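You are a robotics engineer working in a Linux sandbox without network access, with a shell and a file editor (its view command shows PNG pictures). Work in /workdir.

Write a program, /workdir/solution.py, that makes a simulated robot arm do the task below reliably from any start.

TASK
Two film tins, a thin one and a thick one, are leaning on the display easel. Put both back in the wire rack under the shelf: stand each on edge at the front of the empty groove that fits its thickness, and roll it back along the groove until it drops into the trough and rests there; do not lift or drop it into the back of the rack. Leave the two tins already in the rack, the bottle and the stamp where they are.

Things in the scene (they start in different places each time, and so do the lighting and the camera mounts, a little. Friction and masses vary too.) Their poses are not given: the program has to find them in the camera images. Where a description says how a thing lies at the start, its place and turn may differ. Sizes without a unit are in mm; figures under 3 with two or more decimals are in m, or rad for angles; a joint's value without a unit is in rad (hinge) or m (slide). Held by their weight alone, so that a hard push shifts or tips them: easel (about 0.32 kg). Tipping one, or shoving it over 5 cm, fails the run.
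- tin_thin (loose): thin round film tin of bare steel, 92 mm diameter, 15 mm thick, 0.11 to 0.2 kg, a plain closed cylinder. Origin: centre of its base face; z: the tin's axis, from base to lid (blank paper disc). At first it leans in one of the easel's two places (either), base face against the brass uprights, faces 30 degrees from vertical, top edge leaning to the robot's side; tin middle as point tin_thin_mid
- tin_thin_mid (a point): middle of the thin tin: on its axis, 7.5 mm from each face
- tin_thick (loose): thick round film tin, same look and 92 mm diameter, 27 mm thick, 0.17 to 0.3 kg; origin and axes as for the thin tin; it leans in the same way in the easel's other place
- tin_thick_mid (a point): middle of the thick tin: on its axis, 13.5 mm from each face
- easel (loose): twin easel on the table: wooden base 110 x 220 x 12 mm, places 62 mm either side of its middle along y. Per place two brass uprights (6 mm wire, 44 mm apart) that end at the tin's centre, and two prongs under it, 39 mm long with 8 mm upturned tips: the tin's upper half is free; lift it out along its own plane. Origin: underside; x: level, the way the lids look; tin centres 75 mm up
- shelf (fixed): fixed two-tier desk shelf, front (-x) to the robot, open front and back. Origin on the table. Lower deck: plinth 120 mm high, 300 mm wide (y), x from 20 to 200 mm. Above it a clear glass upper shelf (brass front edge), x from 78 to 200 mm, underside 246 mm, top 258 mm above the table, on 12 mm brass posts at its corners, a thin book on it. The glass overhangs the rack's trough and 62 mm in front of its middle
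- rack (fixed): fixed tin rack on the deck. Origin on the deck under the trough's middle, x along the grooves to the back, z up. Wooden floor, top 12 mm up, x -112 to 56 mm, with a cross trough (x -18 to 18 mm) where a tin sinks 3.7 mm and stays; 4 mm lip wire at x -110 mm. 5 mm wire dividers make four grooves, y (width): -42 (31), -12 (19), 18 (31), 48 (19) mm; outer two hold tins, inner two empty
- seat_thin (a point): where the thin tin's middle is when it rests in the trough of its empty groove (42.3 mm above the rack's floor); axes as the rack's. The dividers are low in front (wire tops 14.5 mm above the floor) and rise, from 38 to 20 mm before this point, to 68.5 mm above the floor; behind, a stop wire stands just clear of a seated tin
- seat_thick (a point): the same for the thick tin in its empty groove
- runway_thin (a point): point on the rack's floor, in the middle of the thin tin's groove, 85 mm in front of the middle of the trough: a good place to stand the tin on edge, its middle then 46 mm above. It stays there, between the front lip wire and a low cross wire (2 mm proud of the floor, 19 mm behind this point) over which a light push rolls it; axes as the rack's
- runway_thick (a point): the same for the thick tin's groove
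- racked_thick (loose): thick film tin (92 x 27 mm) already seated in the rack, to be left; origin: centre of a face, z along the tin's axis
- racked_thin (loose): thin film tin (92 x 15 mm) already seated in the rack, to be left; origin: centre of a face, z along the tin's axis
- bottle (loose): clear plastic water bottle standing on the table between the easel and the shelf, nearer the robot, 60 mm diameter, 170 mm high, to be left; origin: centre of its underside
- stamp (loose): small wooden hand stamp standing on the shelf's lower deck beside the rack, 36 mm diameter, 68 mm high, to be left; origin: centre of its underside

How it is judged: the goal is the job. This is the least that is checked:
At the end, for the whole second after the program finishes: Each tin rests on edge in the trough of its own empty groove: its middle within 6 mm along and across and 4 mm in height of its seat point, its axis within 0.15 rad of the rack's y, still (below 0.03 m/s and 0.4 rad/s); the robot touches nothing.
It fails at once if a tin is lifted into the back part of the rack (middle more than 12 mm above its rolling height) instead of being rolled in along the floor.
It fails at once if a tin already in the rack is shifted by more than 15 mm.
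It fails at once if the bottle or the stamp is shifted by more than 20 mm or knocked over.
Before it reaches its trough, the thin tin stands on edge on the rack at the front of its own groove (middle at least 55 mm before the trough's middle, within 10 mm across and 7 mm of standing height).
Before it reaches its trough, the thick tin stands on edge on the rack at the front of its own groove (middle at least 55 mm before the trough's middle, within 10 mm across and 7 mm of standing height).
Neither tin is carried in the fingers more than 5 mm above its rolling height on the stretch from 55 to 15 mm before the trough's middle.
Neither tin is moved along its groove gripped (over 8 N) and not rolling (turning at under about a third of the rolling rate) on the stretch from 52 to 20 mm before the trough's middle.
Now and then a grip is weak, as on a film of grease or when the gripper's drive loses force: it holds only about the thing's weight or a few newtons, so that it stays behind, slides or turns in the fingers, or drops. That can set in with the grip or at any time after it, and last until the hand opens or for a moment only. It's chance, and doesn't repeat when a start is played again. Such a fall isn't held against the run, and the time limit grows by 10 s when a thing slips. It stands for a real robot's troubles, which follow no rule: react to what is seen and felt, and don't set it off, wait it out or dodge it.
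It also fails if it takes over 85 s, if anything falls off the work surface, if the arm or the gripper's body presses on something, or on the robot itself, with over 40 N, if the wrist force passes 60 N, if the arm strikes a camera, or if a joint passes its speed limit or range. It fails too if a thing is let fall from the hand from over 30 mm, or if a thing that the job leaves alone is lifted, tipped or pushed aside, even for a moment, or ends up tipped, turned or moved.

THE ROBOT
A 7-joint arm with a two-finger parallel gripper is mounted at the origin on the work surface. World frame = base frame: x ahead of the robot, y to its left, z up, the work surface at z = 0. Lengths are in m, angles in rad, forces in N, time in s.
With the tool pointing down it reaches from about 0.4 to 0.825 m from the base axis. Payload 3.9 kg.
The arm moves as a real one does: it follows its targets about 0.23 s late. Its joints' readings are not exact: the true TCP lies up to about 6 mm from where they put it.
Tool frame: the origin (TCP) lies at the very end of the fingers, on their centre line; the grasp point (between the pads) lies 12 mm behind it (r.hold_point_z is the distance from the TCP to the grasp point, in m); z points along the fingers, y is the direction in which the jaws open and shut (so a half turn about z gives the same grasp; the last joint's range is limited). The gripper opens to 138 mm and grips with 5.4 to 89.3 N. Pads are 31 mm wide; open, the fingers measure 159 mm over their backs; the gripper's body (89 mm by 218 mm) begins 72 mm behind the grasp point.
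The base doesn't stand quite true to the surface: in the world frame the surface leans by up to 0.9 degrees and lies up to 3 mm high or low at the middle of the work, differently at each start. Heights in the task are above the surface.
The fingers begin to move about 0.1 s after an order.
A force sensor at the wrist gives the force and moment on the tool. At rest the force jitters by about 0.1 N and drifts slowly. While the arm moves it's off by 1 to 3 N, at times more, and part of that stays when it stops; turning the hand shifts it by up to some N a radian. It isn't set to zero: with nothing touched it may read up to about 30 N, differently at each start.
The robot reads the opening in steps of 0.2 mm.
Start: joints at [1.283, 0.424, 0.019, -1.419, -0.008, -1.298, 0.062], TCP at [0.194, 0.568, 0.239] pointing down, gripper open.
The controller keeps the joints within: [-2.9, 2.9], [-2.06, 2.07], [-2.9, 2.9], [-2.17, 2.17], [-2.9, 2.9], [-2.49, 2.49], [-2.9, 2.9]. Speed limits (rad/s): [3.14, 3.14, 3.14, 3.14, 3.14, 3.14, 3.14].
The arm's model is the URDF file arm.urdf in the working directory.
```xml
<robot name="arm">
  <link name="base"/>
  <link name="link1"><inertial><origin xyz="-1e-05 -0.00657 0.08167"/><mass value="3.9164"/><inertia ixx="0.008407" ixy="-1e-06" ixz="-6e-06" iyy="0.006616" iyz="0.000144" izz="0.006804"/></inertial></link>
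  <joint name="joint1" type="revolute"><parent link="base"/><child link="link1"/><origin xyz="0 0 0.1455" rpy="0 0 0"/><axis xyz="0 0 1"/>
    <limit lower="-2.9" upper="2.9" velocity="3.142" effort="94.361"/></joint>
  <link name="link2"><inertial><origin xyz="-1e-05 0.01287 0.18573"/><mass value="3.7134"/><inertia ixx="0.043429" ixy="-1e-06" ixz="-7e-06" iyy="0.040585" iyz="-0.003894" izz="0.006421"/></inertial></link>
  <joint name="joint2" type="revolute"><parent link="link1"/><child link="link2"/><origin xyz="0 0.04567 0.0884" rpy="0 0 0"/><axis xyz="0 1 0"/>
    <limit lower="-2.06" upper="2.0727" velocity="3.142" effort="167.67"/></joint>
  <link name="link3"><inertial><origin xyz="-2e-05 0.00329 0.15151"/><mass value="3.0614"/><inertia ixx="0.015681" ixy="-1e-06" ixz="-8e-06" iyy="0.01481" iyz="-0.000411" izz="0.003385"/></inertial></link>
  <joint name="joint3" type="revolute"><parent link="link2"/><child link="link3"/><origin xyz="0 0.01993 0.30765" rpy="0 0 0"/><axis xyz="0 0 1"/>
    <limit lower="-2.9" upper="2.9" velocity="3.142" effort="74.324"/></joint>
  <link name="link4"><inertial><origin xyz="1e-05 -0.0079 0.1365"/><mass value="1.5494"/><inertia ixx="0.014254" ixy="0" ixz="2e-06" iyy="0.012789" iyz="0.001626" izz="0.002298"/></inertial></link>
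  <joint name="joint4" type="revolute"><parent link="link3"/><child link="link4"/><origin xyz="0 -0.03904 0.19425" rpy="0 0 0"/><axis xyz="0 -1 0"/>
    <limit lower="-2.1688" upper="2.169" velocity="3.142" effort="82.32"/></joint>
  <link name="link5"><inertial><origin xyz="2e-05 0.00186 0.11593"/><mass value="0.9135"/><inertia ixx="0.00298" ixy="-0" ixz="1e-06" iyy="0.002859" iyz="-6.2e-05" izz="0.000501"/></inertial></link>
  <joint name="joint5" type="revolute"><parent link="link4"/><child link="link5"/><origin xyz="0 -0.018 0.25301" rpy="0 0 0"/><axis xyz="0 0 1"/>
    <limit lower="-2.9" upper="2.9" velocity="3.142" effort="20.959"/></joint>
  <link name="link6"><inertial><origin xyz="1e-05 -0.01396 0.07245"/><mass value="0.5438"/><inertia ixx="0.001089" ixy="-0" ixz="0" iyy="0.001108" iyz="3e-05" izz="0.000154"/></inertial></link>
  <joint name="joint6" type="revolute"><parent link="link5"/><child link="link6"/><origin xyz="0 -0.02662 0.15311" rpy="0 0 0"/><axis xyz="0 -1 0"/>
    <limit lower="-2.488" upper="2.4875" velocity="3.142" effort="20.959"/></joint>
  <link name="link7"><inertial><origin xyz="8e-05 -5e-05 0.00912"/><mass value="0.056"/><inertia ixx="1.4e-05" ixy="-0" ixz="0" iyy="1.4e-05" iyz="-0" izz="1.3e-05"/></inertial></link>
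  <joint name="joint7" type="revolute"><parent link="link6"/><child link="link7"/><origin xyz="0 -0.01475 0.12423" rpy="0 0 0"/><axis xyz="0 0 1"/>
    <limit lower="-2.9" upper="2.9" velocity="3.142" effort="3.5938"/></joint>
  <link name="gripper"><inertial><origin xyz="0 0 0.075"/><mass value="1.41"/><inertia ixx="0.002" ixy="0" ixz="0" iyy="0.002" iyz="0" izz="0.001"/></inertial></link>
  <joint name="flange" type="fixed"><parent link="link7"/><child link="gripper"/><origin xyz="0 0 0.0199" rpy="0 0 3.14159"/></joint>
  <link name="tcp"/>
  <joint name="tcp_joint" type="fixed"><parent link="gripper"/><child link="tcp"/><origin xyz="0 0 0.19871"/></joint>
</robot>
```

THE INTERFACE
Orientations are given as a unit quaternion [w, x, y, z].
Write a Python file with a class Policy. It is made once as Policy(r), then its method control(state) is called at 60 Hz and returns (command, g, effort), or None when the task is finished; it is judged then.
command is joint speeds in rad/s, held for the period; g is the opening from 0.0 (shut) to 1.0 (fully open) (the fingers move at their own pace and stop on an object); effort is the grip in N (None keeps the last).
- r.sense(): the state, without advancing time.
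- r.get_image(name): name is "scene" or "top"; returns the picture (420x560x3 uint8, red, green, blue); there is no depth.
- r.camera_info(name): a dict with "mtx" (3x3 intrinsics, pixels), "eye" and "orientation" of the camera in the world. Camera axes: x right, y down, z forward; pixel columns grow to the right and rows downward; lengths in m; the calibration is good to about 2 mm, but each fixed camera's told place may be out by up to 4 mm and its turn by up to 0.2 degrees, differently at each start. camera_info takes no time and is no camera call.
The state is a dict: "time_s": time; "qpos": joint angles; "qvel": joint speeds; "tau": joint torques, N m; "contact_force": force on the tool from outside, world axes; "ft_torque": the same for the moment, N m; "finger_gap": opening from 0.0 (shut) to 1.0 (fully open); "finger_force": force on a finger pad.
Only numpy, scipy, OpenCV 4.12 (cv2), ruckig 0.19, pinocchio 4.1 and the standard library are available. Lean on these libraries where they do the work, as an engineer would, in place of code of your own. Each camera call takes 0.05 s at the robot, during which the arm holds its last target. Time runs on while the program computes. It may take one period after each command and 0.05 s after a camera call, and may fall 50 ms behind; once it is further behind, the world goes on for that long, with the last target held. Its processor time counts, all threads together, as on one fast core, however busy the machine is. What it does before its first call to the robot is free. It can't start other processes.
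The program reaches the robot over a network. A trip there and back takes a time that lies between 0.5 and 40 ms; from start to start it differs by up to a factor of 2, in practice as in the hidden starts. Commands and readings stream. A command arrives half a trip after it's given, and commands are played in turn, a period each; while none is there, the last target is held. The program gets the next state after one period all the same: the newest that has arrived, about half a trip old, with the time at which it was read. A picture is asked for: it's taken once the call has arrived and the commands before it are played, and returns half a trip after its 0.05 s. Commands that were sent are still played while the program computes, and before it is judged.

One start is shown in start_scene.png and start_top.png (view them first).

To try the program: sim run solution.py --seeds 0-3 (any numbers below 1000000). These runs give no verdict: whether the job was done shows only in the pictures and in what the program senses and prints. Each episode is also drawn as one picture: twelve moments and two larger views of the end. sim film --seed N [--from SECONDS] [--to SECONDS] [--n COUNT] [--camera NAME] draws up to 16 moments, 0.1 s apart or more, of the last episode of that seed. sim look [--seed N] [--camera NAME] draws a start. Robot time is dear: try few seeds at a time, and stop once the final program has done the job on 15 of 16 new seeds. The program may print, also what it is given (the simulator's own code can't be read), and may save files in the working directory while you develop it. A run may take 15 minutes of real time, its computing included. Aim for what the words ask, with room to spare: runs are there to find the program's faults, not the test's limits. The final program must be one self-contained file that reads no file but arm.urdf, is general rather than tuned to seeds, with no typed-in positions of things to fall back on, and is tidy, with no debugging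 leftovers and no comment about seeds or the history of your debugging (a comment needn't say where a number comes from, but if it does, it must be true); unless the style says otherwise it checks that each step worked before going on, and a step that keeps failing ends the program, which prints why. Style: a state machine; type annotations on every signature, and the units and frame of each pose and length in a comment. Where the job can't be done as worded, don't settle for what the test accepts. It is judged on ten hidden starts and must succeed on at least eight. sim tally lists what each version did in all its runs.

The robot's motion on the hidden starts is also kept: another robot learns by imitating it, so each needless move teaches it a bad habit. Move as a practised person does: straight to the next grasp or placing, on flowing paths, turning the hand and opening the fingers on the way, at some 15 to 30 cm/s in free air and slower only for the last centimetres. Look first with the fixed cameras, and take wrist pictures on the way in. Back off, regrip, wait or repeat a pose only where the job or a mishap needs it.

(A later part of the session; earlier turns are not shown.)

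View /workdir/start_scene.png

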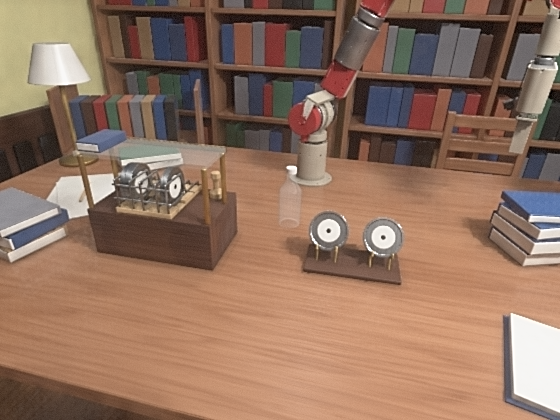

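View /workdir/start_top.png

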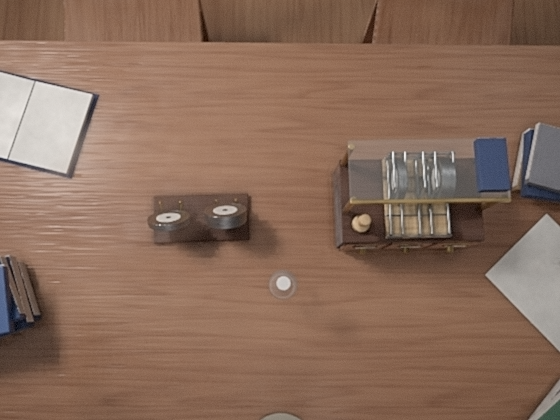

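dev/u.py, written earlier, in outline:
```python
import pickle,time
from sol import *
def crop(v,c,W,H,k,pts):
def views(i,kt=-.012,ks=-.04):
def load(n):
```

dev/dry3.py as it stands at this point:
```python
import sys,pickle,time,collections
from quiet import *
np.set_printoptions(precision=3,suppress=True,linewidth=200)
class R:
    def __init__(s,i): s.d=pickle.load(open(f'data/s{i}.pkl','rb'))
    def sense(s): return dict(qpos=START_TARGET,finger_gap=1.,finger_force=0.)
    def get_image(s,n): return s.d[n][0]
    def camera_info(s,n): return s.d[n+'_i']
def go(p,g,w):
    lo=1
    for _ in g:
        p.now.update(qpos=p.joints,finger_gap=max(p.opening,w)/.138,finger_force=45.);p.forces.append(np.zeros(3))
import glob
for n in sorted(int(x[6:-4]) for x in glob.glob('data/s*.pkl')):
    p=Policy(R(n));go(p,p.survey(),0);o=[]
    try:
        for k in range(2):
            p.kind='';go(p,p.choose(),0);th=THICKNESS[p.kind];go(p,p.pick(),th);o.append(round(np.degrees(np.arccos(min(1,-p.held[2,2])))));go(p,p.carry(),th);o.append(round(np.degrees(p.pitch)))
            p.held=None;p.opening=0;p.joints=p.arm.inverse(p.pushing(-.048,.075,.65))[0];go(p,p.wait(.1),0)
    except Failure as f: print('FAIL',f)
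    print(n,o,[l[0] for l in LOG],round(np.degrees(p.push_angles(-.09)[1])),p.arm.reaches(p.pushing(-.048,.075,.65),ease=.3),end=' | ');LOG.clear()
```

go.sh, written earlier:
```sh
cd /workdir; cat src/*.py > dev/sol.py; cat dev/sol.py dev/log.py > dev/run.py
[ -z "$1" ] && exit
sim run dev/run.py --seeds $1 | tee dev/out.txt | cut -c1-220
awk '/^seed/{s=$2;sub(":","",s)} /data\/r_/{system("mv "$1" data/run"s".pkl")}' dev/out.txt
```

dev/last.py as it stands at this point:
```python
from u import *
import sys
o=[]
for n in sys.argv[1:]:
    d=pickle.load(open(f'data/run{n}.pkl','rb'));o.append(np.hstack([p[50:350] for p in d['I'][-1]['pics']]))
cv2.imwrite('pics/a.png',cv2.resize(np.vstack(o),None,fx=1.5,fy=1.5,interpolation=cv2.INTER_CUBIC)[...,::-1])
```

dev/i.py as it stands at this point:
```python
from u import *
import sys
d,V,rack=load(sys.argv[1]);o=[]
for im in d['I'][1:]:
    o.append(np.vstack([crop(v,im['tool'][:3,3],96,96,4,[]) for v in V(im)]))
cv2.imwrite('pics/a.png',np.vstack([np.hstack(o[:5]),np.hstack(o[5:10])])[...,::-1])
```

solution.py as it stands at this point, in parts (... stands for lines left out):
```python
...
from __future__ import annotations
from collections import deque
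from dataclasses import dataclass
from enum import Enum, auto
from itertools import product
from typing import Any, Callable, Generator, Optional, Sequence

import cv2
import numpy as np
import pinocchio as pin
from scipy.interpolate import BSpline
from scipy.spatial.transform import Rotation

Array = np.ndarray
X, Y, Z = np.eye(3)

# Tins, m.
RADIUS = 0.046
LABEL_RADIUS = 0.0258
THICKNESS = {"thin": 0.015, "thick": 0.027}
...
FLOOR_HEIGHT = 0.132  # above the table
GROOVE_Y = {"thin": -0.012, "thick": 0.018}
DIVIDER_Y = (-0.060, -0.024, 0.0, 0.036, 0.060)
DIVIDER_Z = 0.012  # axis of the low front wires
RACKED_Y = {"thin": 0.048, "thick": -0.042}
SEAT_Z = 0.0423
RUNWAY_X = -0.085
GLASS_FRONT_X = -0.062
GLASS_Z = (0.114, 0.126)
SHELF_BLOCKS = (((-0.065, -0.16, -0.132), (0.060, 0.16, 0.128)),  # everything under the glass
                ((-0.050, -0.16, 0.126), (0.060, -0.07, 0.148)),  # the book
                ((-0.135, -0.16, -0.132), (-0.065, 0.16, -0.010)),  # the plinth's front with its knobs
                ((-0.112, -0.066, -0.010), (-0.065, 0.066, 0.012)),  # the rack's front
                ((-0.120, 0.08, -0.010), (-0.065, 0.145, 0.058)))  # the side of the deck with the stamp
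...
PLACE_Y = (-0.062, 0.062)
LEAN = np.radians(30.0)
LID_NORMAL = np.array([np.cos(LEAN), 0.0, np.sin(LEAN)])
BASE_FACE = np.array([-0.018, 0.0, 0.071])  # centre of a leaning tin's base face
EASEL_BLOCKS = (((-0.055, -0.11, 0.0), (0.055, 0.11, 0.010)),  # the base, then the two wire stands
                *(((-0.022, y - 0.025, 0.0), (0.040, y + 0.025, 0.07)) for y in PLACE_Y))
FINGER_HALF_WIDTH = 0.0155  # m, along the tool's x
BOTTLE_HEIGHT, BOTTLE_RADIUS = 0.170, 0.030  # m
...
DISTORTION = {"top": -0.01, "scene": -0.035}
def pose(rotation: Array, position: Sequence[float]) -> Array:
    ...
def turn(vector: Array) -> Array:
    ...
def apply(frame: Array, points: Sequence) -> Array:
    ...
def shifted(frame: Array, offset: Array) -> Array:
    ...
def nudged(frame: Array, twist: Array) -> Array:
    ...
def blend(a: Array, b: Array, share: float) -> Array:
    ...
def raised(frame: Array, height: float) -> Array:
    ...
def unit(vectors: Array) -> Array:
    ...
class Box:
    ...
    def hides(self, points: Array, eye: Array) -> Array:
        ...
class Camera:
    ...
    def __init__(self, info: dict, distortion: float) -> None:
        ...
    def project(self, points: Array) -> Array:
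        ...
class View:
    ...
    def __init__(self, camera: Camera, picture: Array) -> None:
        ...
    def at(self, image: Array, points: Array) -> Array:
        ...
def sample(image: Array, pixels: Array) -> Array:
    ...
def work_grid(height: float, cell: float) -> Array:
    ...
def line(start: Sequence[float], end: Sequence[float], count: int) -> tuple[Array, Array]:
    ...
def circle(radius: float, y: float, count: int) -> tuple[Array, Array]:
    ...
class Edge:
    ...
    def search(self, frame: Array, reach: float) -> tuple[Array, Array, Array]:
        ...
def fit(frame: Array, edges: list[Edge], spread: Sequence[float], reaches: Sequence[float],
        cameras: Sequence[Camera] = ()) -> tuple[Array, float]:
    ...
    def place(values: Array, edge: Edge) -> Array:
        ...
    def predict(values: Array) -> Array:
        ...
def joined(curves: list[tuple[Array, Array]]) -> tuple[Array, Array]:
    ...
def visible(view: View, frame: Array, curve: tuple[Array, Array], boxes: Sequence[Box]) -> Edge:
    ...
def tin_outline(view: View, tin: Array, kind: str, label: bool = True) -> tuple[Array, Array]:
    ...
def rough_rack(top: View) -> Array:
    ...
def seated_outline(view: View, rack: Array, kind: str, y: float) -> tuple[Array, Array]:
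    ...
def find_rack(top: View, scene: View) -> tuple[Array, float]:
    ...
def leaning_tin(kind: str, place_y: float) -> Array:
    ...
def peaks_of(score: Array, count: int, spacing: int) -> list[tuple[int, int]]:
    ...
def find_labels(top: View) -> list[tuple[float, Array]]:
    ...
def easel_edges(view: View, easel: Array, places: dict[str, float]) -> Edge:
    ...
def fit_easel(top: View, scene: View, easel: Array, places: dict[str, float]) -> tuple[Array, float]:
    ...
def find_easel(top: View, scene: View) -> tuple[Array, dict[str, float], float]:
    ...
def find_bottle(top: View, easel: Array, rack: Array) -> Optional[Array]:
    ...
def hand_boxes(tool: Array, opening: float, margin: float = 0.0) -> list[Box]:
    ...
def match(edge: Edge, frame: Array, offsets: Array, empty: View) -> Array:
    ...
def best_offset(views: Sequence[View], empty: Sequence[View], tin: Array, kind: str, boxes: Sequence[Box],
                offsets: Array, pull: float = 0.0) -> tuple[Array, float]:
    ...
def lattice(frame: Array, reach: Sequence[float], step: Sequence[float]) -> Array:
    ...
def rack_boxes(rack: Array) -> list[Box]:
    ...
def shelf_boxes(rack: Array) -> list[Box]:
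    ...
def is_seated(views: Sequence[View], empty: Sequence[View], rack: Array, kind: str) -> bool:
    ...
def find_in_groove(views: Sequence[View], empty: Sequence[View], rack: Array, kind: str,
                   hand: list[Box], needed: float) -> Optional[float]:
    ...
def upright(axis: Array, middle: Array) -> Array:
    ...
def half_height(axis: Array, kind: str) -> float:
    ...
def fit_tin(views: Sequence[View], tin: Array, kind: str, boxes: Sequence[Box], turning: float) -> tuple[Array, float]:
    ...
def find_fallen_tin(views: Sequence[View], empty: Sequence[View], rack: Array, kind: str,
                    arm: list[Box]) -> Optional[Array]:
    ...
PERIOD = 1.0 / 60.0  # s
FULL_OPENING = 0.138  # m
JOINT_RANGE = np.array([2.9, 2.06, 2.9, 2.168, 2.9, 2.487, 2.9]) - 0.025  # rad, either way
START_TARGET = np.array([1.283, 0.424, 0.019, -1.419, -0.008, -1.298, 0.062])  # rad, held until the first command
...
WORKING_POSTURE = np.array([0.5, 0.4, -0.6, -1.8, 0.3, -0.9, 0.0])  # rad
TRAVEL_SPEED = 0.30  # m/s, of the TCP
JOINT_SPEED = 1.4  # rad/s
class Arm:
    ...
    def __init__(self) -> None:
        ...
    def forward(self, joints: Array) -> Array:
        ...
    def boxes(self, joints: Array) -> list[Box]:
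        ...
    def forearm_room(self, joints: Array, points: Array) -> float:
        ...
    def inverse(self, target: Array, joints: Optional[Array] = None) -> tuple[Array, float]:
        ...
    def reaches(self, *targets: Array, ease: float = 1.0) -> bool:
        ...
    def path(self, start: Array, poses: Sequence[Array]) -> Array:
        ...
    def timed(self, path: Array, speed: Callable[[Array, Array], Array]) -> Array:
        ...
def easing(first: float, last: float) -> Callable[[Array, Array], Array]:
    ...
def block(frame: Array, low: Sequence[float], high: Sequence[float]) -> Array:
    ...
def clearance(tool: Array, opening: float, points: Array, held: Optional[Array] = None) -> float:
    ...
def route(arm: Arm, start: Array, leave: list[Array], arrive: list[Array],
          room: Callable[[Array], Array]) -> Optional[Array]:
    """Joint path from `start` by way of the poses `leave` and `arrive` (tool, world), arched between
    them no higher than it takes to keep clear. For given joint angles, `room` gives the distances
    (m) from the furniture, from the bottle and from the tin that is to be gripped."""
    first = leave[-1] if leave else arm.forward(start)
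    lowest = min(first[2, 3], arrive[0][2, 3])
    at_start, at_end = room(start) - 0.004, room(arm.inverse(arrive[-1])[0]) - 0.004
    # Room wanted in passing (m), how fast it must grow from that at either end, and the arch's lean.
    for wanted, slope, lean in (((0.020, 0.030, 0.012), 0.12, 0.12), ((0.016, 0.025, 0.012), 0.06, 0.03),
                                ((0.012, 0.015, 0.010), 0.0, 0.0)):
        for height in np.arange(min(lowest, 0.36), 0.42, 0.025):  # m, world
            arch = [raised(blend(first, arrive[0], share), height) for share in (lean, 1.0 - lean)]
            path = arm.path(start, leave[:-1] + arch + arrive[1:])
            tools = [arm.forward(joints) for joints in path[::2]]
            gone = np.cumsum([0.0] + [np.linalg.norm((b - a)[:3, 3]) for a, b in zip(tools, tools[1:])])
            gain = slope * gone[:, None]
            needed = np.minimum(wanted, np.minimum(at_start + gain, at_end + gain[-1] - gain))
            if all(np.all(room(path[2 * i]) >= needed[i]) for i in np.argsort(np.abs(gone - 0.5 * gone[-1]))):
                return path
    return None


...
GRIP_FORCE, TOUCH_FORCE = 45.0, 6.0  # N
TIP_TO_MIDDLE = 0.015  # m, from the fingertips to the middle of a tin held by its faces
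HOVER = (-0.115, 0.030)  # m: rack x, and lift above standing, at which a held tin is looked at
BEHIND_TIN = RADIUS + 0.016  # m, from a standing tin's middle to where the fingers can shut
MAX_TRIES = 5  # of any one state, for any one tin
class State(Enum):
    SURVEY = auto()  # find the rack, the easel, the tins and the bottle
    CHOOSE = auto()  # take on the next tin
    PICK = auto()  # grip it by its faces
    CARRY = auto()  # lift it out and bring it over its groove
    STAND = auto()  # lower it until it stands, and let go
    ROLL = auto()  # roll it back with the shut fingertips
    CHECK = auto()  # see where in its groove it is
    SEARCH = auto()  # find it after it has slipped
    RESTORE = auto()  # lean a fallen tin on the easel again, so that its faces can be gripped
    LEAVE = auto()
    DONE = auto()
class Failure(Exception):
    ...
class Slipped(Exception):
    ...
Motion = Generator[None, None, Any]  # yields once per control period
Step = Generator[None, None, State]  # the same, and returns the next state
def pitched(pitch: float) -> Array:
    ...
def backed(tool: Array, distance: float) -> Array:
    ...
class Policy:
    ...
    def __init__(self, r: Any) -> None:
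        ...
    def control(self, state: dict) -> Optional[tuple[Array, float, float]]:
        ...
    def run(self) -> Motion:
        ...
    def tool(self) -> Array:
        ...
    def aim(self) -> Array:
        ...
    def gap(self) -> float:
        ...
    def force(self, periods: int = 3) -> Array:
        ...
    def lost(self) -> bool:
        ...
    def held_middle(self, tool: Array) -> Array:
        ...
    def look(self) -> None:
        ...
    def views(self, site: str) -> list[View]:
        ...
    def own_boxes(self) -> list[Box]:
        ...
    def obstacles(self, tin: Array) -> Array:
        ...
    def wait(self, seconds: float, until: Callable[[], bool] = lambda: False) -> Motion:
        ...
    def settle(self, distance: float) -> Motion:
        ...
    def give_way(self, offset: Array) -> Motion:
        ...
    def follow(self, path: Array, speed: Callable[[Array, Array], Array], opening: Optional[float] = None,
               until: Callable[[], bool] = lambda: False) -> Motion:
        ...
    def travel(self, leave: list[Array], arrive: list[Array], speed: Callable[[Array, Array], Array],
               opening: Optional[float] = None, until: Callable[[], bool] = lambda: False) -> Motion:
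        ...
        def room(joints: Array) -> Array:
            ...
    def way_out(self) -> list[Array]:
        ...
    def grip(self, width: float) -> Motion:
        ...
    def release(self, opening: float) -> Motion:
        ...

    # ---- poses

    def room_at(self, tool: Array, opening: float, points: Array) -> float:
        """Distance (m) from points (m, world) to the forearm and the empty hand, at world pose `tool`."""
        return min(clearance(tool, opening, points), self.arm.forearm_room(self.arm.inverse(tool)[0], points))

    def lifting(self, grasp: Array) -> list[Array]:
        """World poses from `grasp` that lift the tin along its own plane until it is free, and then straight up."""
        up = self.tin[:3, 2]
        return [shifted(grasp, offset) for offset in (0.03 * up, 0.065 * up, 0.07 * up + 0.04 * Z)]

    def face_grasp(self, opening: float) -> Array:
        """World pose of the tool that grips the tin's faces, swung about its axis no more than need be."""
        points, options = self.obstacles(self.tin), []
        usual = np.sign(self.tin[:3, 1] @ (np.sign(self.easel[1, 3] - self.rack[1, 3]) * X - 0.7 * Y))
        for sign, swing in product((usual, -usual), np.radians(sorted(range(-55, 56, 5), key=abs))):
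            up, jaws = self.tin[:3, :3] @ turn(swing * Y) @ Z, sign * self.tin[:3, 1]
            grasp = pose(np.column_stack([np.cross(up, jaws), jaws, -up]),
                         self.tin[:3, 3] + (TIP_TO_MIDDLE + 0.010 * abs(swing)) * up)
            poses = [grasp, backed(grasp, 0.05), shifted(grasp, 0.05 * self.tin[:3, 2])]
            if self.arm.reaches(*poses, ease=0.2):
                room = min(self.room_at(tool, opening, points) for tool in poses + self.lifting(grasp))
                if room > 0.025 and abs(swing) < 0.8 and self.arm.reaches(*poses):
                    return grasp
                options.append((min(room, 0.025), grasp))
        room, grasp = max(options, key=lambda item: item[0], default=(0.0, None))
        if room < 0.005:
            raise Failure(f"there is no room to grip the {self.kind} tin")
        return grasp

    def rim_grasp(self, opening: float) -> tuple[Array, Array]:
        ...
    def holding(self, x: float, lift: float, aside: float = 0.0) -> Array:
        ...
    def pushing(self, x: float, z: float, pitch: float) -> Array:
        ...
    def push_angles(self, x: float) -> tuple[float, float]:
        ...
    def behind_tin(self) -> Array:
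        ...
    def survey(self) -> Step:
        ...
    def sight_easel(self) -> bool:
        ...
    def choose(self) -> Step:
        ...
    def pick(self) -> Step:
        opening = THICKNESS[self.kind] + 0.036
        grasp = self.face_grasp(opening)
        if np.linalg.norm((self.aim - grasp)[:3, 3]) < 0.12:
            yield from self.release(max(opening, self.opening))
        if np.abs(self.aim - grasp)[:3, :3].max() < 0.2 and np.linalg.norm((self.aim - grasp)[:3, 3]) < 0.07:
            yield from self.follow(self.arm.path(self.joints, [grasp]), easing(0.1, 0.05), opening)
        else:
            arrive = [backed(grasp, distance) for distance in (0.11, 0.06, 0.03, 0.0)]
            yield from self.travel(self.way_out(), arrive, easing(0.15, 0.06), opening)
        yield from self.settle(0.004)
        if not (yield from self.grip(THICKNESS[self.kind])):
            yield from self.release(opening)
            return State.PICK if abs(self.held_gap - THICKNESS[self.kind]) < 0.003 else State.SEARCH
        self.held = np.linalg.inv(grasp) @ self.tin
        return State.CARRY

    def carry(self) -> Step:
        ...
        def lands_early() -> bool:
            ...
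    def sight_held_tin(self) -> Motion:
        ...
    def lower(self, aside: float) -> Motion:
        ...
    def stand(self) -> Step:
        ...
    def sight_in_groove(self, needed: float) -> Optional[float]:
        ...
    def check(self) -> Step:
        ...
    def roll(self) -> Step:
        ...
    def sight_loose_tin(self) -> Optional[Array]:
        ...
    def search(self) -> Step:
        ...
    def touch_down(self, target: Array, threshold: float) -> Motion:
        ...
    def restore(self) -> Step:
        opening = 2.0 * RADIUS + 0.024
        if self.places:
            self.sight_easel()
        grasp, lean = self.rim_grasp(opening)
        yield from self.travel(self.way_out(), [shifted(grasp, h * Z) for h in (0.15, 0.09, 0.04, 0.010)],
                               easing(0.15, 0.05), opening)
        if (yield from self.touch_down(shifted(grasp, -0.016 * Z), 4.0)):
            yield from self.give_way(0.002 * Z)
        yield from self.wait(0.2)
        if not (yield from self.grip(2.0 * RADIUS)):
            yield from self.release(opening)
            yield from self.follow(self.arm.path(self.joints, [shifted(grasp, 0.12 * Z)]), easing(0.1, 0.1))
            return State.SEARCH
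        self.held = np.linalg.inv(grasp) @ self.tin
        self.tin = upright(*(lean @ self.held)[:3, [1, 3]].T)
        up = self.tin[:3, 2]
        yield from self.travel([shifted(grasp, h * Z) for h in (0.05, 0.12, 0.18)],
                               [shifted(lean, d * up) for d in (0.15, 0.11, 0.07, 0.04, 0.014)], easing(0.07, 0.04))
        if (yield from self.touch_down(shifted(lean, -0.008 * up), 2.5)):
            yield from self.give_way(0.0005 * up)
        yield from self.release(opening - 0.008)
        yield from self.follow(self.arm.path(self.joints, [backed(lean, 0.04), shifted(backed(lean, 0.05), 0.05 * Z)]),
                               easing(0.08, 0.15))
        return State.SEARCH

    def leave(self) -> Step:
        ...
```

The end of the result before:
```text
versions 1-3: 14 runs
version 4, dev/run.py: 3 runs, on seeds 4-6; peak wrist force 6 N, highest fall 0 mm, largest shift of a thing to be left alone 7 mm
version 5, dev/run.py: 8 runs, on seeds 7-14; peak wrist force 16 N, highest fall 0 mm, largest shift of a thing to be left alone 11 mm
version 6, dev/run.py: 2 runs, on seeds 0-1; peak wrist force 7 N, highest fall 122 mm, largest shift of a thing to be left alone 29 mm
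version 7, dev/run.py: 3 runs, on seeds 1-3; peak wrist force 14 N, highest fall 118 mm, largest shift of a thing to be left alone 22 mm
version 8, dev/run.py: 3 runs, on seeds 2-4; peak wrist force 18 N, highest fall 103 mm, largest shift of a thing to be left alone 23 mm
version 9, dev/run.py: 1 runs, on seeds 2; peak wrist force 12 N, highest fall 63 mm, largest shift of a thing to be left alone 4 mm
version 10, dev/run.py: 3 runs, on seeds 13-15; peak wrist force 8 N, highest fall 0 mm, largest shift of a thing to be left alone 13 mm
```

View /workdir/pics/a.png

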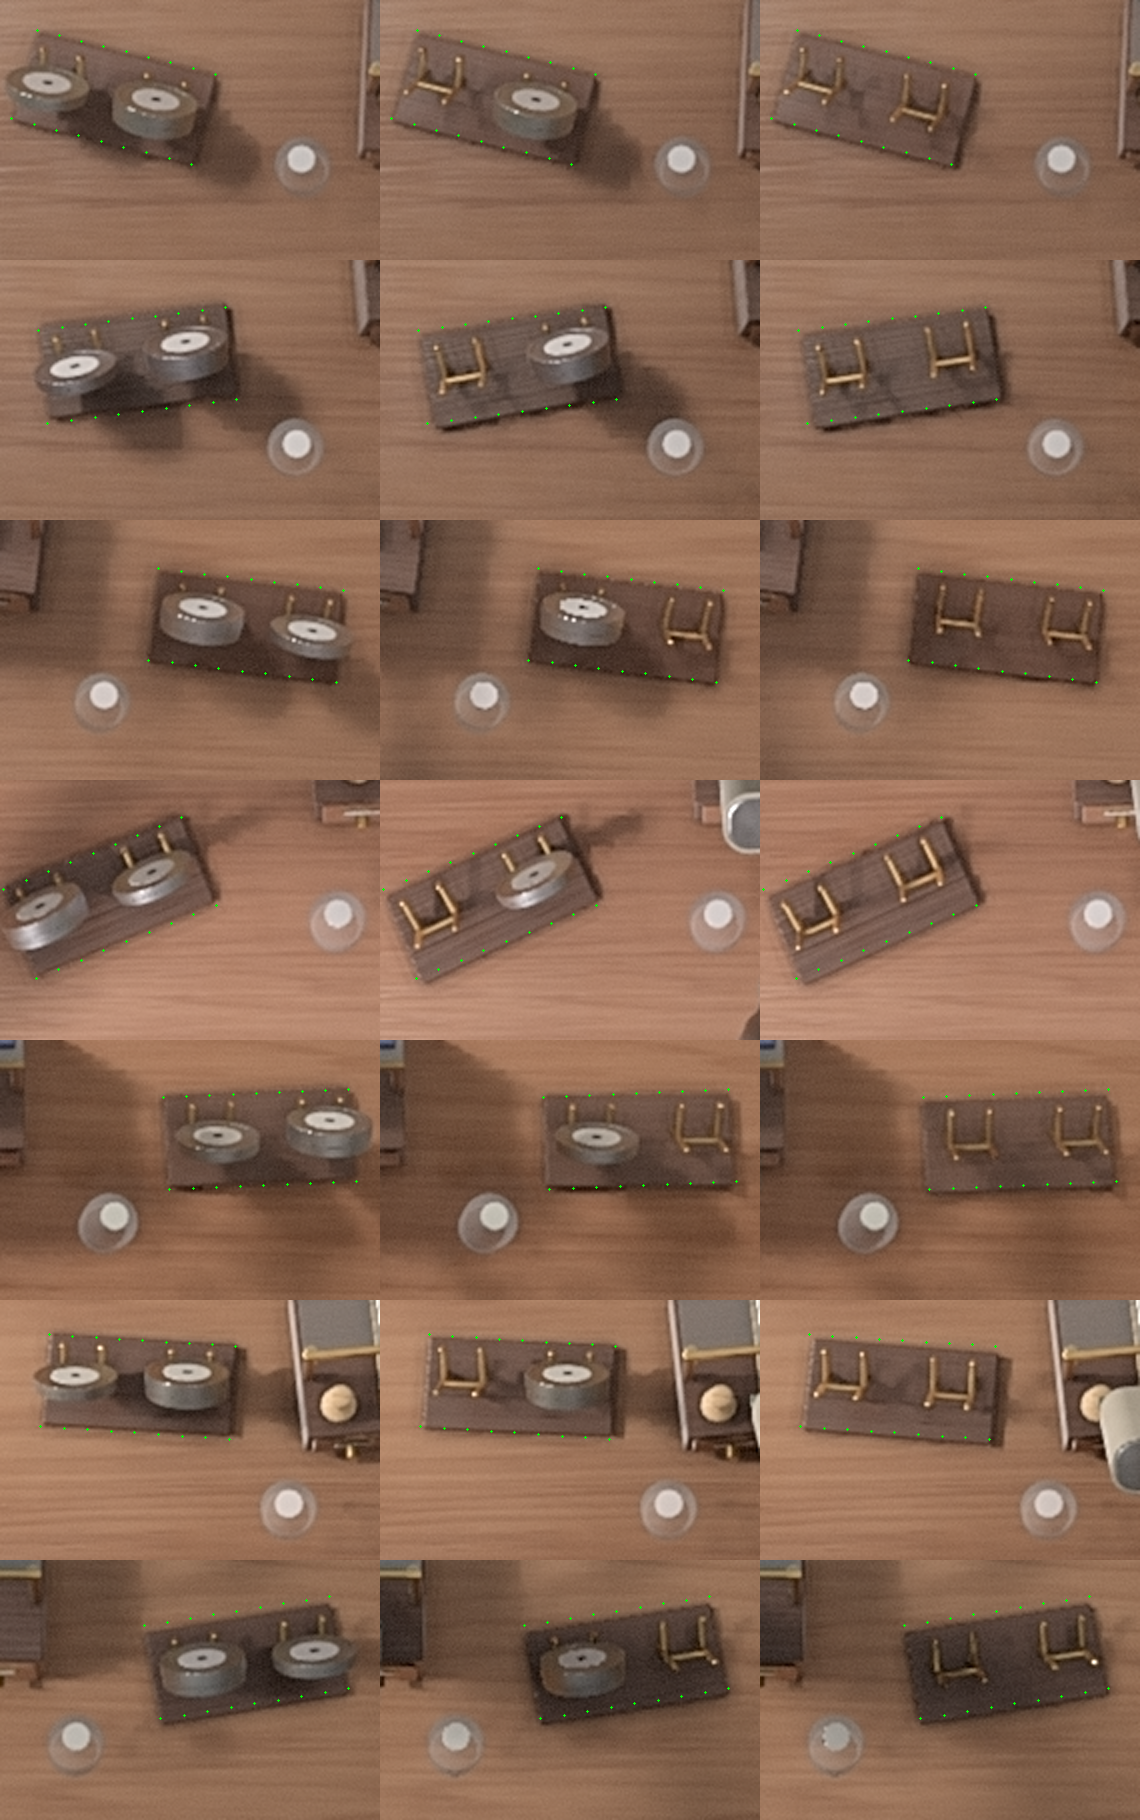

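```bash
cd /workdir; cat > dev/lift.py <<'E'
from u import *
import sys
a=Arm()
for n in sys.argv[1:]:
    d=pickle.load(open(f'data/run{n}.pkl','rb'));L=d['L'];R=(d['I'][1]['easel']@leaning_tin('thin',0))[:3,:3]
    for i in range(1,len(L)):
        if L[i][3]=='CARRY' and L[i-1][3]=='PICK':
            l=L[i:i+70];T0=a.forward(l[0][0]['qpos']);h=np.linalg.inv(T0)@np.r_[T0[:3,3]+.015*T0[:3,2]-.03*R[:,2],1]
            P=np.array([(a.forward(x[0]['qpos'])@h)[:3] for x in l]);P=(P-P[0])@R*1e3
            F=(np.array([x[0]['contact_force'] for x in l])-np.mean([x[0]['contact_force'] for x in L[i-22:i-10]],0))@R
            k=[np.argmax(P[:,2]>z) for z in(3,10,20,30,45)]
            print(n,'normal',P[k,1].round(1),'side',P[k,0].round(1),'Fn grip %.1f'%F[1:6,1].mean(),np.round([F[j-1:j+2,1].mean() for j in k],1))
E
python3 dev/lift.py 13 14 15 22 38 103 105; python3 - <<'E'
import pickle
for n in(103,14):
  L=pickle.load(open(f'/workdir/data/run{n}.pkl','rb'))['L'];print([b[0]['time_s'] for a,b in zip(L,L[1:]) if b[3]=='CARRY'!=a[3]])
E
sim film --seed 103 --from 15.4 --to 16.5 --n 12 --camera scene | tee dev/o; python3 -c "
import cv2,numpy as np
im=cv2.imread(open('dev/o').read().split()[-1]);h,w=im.shape[0]//3,im.shape[1]//4
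cv2.imwrite('pics/a.png',cv2.resize(np.vstack([np.hstack([im[r*h+int(.36*h):r*h+int(.76*h),c*w+int(.45*w):c*w+int(.8*w)] for c in range(4)]) for r in range(3)]),None,fx=4,fy=4,interpolation=cv2.INTER_CUBIC))"
```

View /workdir/pics/a.png

```text
13 normal [-0.  -0.4 -0.6 -0.5 -0.7] side [5.5 5.  4.2 3.8 4.9] Fn grip 1.3 [ 0.2 -0.2  0.  -0.3 -0.5]
13 normal [-0.8 -0.6 -0.3  0.  -0.8] side [1.9 2.7 3.5 4.4 2.4] Fn grip 1.1 [-1.1 -0.9 -0.8 -0.7 -0.2]
14 normal [-4.1 -7.3 -7.5 -7.7 -7.5] side [3.8 5.9 5.5 5.  4.2] Fn grip 3.0 [ 1.6 -0.  -0.6 -1.1 -2.1]
14 normal [-2.6 -3.6 -3.3 -2.9 -1.1] side [2.7 5.4 4.5 4.7 4.1] Fn grip 3.0 [-1.6 -1.2 -1.2 -1.8 -2.3]
15 normal [-1.6  0.1  2.7  4.6  7.1] side [2.1 2.8 3.5 3.5 1.4] Fn grip -0.5 [-0.7 -1.2 -1.1 -1.4 -0.9]
15 normal [-2.6 -2.5 -2.4 -1.8 -0.7] side [ 0.5  0.8  0.3 -0.6 -1.8] Fn grip -0.6 [-0.9 -1.1 -0.9 -2.1 -0.6]
22 normal [-3.7 -7.2 -6.9 -7.  -6.4] side [3.6 6.3 4.9 4.6 3.7] Fn grip 2.9 [ 0.1 -1.5 -0.9 -1.4 -1.6]
22 normal [-1.9 -2.6 -2.7 -2.6  0. ] side [1.7 4.1 6.2 5.1 3.3] Fn grip 2.4 [-0.2 -0.9 -0.  -1.5 -1.3]
38 normal [-4.3 -4.3 -3.3 -2.7 -2.2] side [-3.1 -5.2 -5.1 -5.  -5. ] Fn grip 1.3 [-0.6 -1.3 -1.2 -0.9 -1.2]
38 normal [-4.8 -5.2 -4.9 -3.5 -1.9] side [-1.7 -1.6 -1.8 -3.5 -8.1] Fn grip 2.0 [-2.2 -1.  -1.5 -1.6 -1.5]
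103 normal [-2.4 -2.3 -2.4 -2.5 -2.3] side [ 0.7 -0.2 -0.3 -1.  -3.9] Fn grip 2.4 [-0.9 -0.8 -0.9 -0.  -0.7]
103 normal [-5.2 -6.8 -7.  -7.1 -6.4] side [ 2.6  3.3  2.5  1.2 -1.3] Fn grip 4.6 [-1.1 -0.5 -0.5 -0.6 -0.6]
105 normal [-1.6 -0.1  1.   2.4  5.3] side [-0.3 -0.8 -0.7 -2.1 -4.9] Fn grip -0.8 [-1.7 -1.6 -1.6 -1.7 -1.9]
105 normal [-2.5 -1.4 -0.3  0.7  2. ] side [-1.8 -2.9 -3.5 -4.2 -6.4] Fn grip -0.6 [-1.4 -1.  -0.5 -0.5 -2.7]
105 normal [-1.5 -1.3 -0.8 -0.   1.3] side [-2.1 -2.4 -2.7 -3.5 -9.4] Fn grip -0.7 [-0.5 -0.5 -0.5 -0.2 -0.5]
[3.7167, 15.85]
[3.5083, 15.9]
picture: /workdir/pics/part_2_103.png
```

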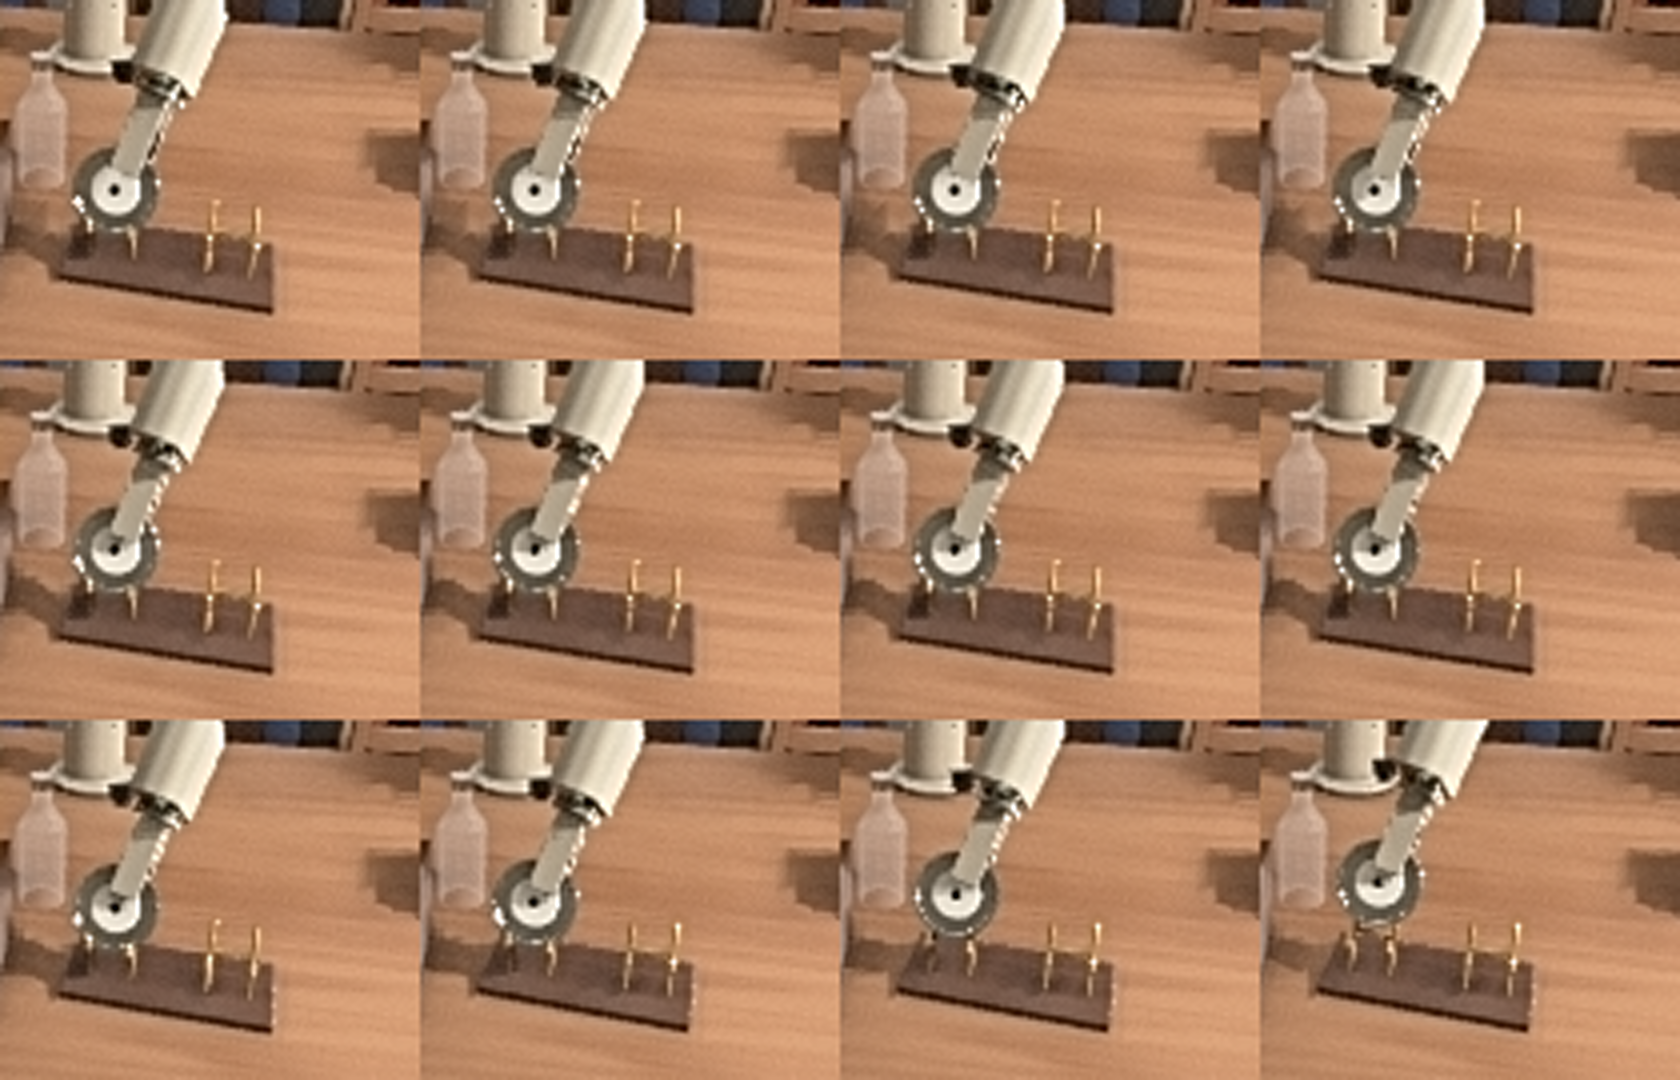

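```bash
cd /workdir; cp solution.py dev/v15.py; python3 - <<'E'
s=open('src/e_pol.py').read()
a=s.index('        """World poses from `grasp` that lift');b=s.index("    def face_grasp")
s=s[:a]+'''        """World poses from `grasp` that ease the tin off the uprights, lift it along its own plane, then go up."""
        away, up = self.leaning_way(), self.tin[:3, 2]
        return [shifted(grasp, offset) for offset in (0.012 * up + 0.008 * away, 0.035 * up + 0.010 * away,
                                                      0.065 * up + 0.010 * away, 0.07 * up + 0.010 * away + 0.04 * Z)]

'''+s[b:]
s=s.replace("    def lifting(",'''    def leaning_way(self) -> Array:
        """Direction (world) away from what the tin leans on; zero if it stands upright."""
        return self.tin[:3, 1] * (self.tin[2, 1] > 0.3)

    def lifting(''')
s=s.replace("        for sign, swing in product(","        spare = PRONG_ROOM - THICKNESS[self.kind]\n        middle = self.tin[:3, 3] + 0.28 * spare * self.leaning_way()  # m, world: so as not to press on the uprights\n        for sign, swing in product(")
s=s.replace("self.tin[:3, 3] + (TIP_TO_MIDDLE","middle + (TIP_TO_MIDDLE")
s=s.replace("        self.held = np.linalg.inv(grasp) @ self.tin\n        return State.CARRY","        self.held = np.linalg.inv(grasp) @ self.tin\n        self.held[1, 3] = 0.0  # the jaws have centred it\n        return State.CARRY")
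s=s.replace("opening = THICKNESS[self.kind] + 0.036","opening = 0.064  # m")
open('src/e_pol.py','w').write(s)
h=open('src/a_head.py').read().replace("LEAN = np","PRONG_ROOM = 0.036  # between the uprights and the prongs' tips\nLEAN = np");open('src/a_head.py','w').write(h)
E
for s in 103 13 14 38; do sh dev/go.sh $s-$s | grep 'seed\|tin\|wrist'; done; python3 dev/lift.py 103 13 14 38; sim tally | tail -1
grep -v '#DBG' dev/sol.py | sed 's/^                return path/                LOG.append((wanted[0],max(t[2,3] for t in tools),path));return path/; s/^Array = np.ndarray/&;LOG=[]/' > dev/quiet.py; OMP_NUM_THREADS=1 python3 dev/dry3.py | tr '|' '\n' | grep -c 'FAIL\|0.012'
```

```text
seed 103: ran (27.51 s, 0.63 s of it while the program computed)
  : {'wrist_N': 4.76, 'joint_speed': 0.48}
    Both tins rest in the trough.
seed 13: ran (27.69 s, 0.56 s of it while the program computed)
  : {'wrist_N': 5.85, 'joint_speed': 0.47}
    Both tins rest in the trough.
seed 14: ran (28.6 s, 0.64 s of it while the program computed)
  : {'wrist_N': 7.33, 'joint_speed': 0.46}
    Both tins rest in the trough.
seed 38: ran (28.58 s, 0.52 s of it while the program computed)
  : {'wrist_N': 5.34, 'joint_speed': 0.48}
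    Both tins rest in the trough.
103 normal [ 3.   6.6  9.5 11.5 12.6] side [ 2.   3.4  1.6 -0.3 -3. ] Fn grip -0.4 [-1.4 -0.5 -0.6 -0.4 -0.8]
103 normal [-2.6 -1.   1.9  5.3  8.7] side [ 1.9  2.   0.2 -2.3 -6.3] Fn grip 0.8 [-1.3 -1.2 -1.8 -1.5 -0.4]
13 normal [ 2.   6.1 10.2 11.8 13.5] side [ 3.9  6.9 11.2 13.1 10.9] Fn grip -0.6 [-1.4 -1.  -0.  -0.4 -1.5]
13 normal [ 3.   7.  10.5 10.8  9.9] side [3.5 5.4 6.8 4.6 3.3] Fn grip 0.1 [-1.  -0.9 -0.3 -1.4 -2.1]
14 normal [1.2 3.9 6.4 6.7 8.5] side [2.6 2.9 1.9 1.6 0.4] Fn grip -0.3 [-0.8 -1.1 -1.2 -1.8 -0.9]
14 normal [-0.4  2.   3.9  5.   8.6] side [2.7 4.  3.1 2.8 2.3] Fn grip 2.0 [-2.5 -1.1 -1.2 -2.4 -1. ]
38 normal [-2.9 -1.8 -0.9  1.4  5.7] side [-2.  -2.8 -3.6 -3.7 -6.5] Fn grip -0.8 [-1.7 -1.1 -1.4 -2.1 -1.3]
38 normal [ 0.5  3.6  5.6  7.3 12.3] side [ 1.1  1.5  0.9 -0.4 -5.2] Fn grip -0.5 [-1.6 -1.1 -1.5 -1.6 -1.1]
version 16, dev/run.py: 4 runs, on seeds 13-14,38,103; peak wrist force 7 N, highest fall 0 mm, largest shift of a thing to be left alone 4 mm
0
```

```bash
cd /workdir; grep -v '#DBG' dev/sol.py > solution.py; awk 'length>120' solution.py; grep -c 'DBG\|fit.state\|seed' solution.py
rm -f dev/final.txt; for s in 300-303 304-307 308-311 312-315; do sim run solution.py --seeds $s >> dev/final.txt; sim tally | tail -1; [ $(grep -ci 'stopped' dev/final.txt) -ge 2 ] && break; done; sed "s,peaks.*limit),," dev/final.txt | grep -v 'printed\|drawn\|4 run' | tr -d '\n' | sed 's/seed/\nseed/g'
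python3 - <<'E'
import re,cv2,numpy as np
F=re.findall(r'picture: (\S+)',open('dev/final.txt').read());o=[]
for f in F:
    im=cv2.imread(f)[795:1015,650:1140].copy();cv2.putText(im,f[-7:-4],(5,212),0,.6,(255,255,255),2);o.append(im)
cv2.imwrite('pics/a.png',np.vstack([np.hstack(o[i:i+4]) for i in range(0,len(o),4)]))
E
```

View /workdir/pics/a.png

```text
0
version 17, solution.py as it stands: 4 runs, on seeds 300-303; peak wrist force 13 N, highest fall 0 mm, largest shift of a thing to be left alone 3 mm
version 17, solution.py as it stands: 8 runs, on seeds 300-307; peak wrist force 13 N, highest fall 0 mm, largest shift of a thing to be left alone 3 mm
version 17, solution.py as it stands: 12 runs, on seeds 300-311; peak wrist force 20 N, highest fall 0 mm, largest shift of a thing to be left alone 3 mm

seed 300: ran (26.5 s, 0.6 s of it while the program computed)  : {'wrist_N': 4.65, 'joint_speed': 0.54}    Both tins rest in the trough.
seed 301: ran (27.04 s, 0.56 s of it while the program computed)  : {'wrist_N': 7.45, 'joint_speed': 0.49}    Both tins rest in the trough.
seed 302: ran (28.34 s, 0.56 s of it while the program computed)  : {'wrist_N': 5.58, 'joint_speed': 0.44}    Both tins rest in the trough.
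seed 303: ran (21.82 s, 0.41 s of it while the program computed)  : {'wrist_N': 12.88, 'joint_speed': 0.45}    The thin tin is stuck in its groove.    The thin tin is stuck in its groove.    The thin tin is stuck in its groove.    The thin tin is stuck in its groove.    The thin tin is stuck in its groove.    Stopped in CHECK: 5 tries with the thin tin didn't work.
seed 304: ran (28.45 s, 0.49 s of it while the program computed)  : {'wrist_N': 6.31, 'joint_speed': 0.48}    Both tins rest in the trough.
seed 305: ran (28.16 s, 0.53 s of it while the program computed)  : {'wrist_N': 5.01, 'joint_speed': 0.45}    Both tins rest in the trough.
seed 306: ran (26.61 s, 0.52 s of it while the program computed)  : {'wrist_N': 5.34, 'joint_speed': 0.44}    Both tins rest in the trough.
seed 307: ran (27.13 s, 0.53 s of it while the program computed)  : {'wrist_N': 4.66, 'joint_speed': 0.43}    Both tins rest in the trough.
seed 308: ran (10.31 s, 0.42 s of it while the program computed)  : {'wrist_N': 20.15, 'joint_speed': 0.46}    Stopped in STAND: the hand ran into something.
seed 309: ran (26.29 s, 0.57 s of it while the program computed)  : {'wrist_N': 4.83, 'joint_speed': 0.45}    Both tins rest in the trough.
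seed 310: ran (27.97 s, 0.59 s of it while the program computed)  : {'wrist_N': 5.2, 'joint_speed': 0.41}    Both tins rest in the trough.
seed 311: ran (28.64 s, 0.56 s of it while the program computed)  : {'wrist_N': 8.03, 'joint_speed': 0.45}    Both tins rest in the trough.
```

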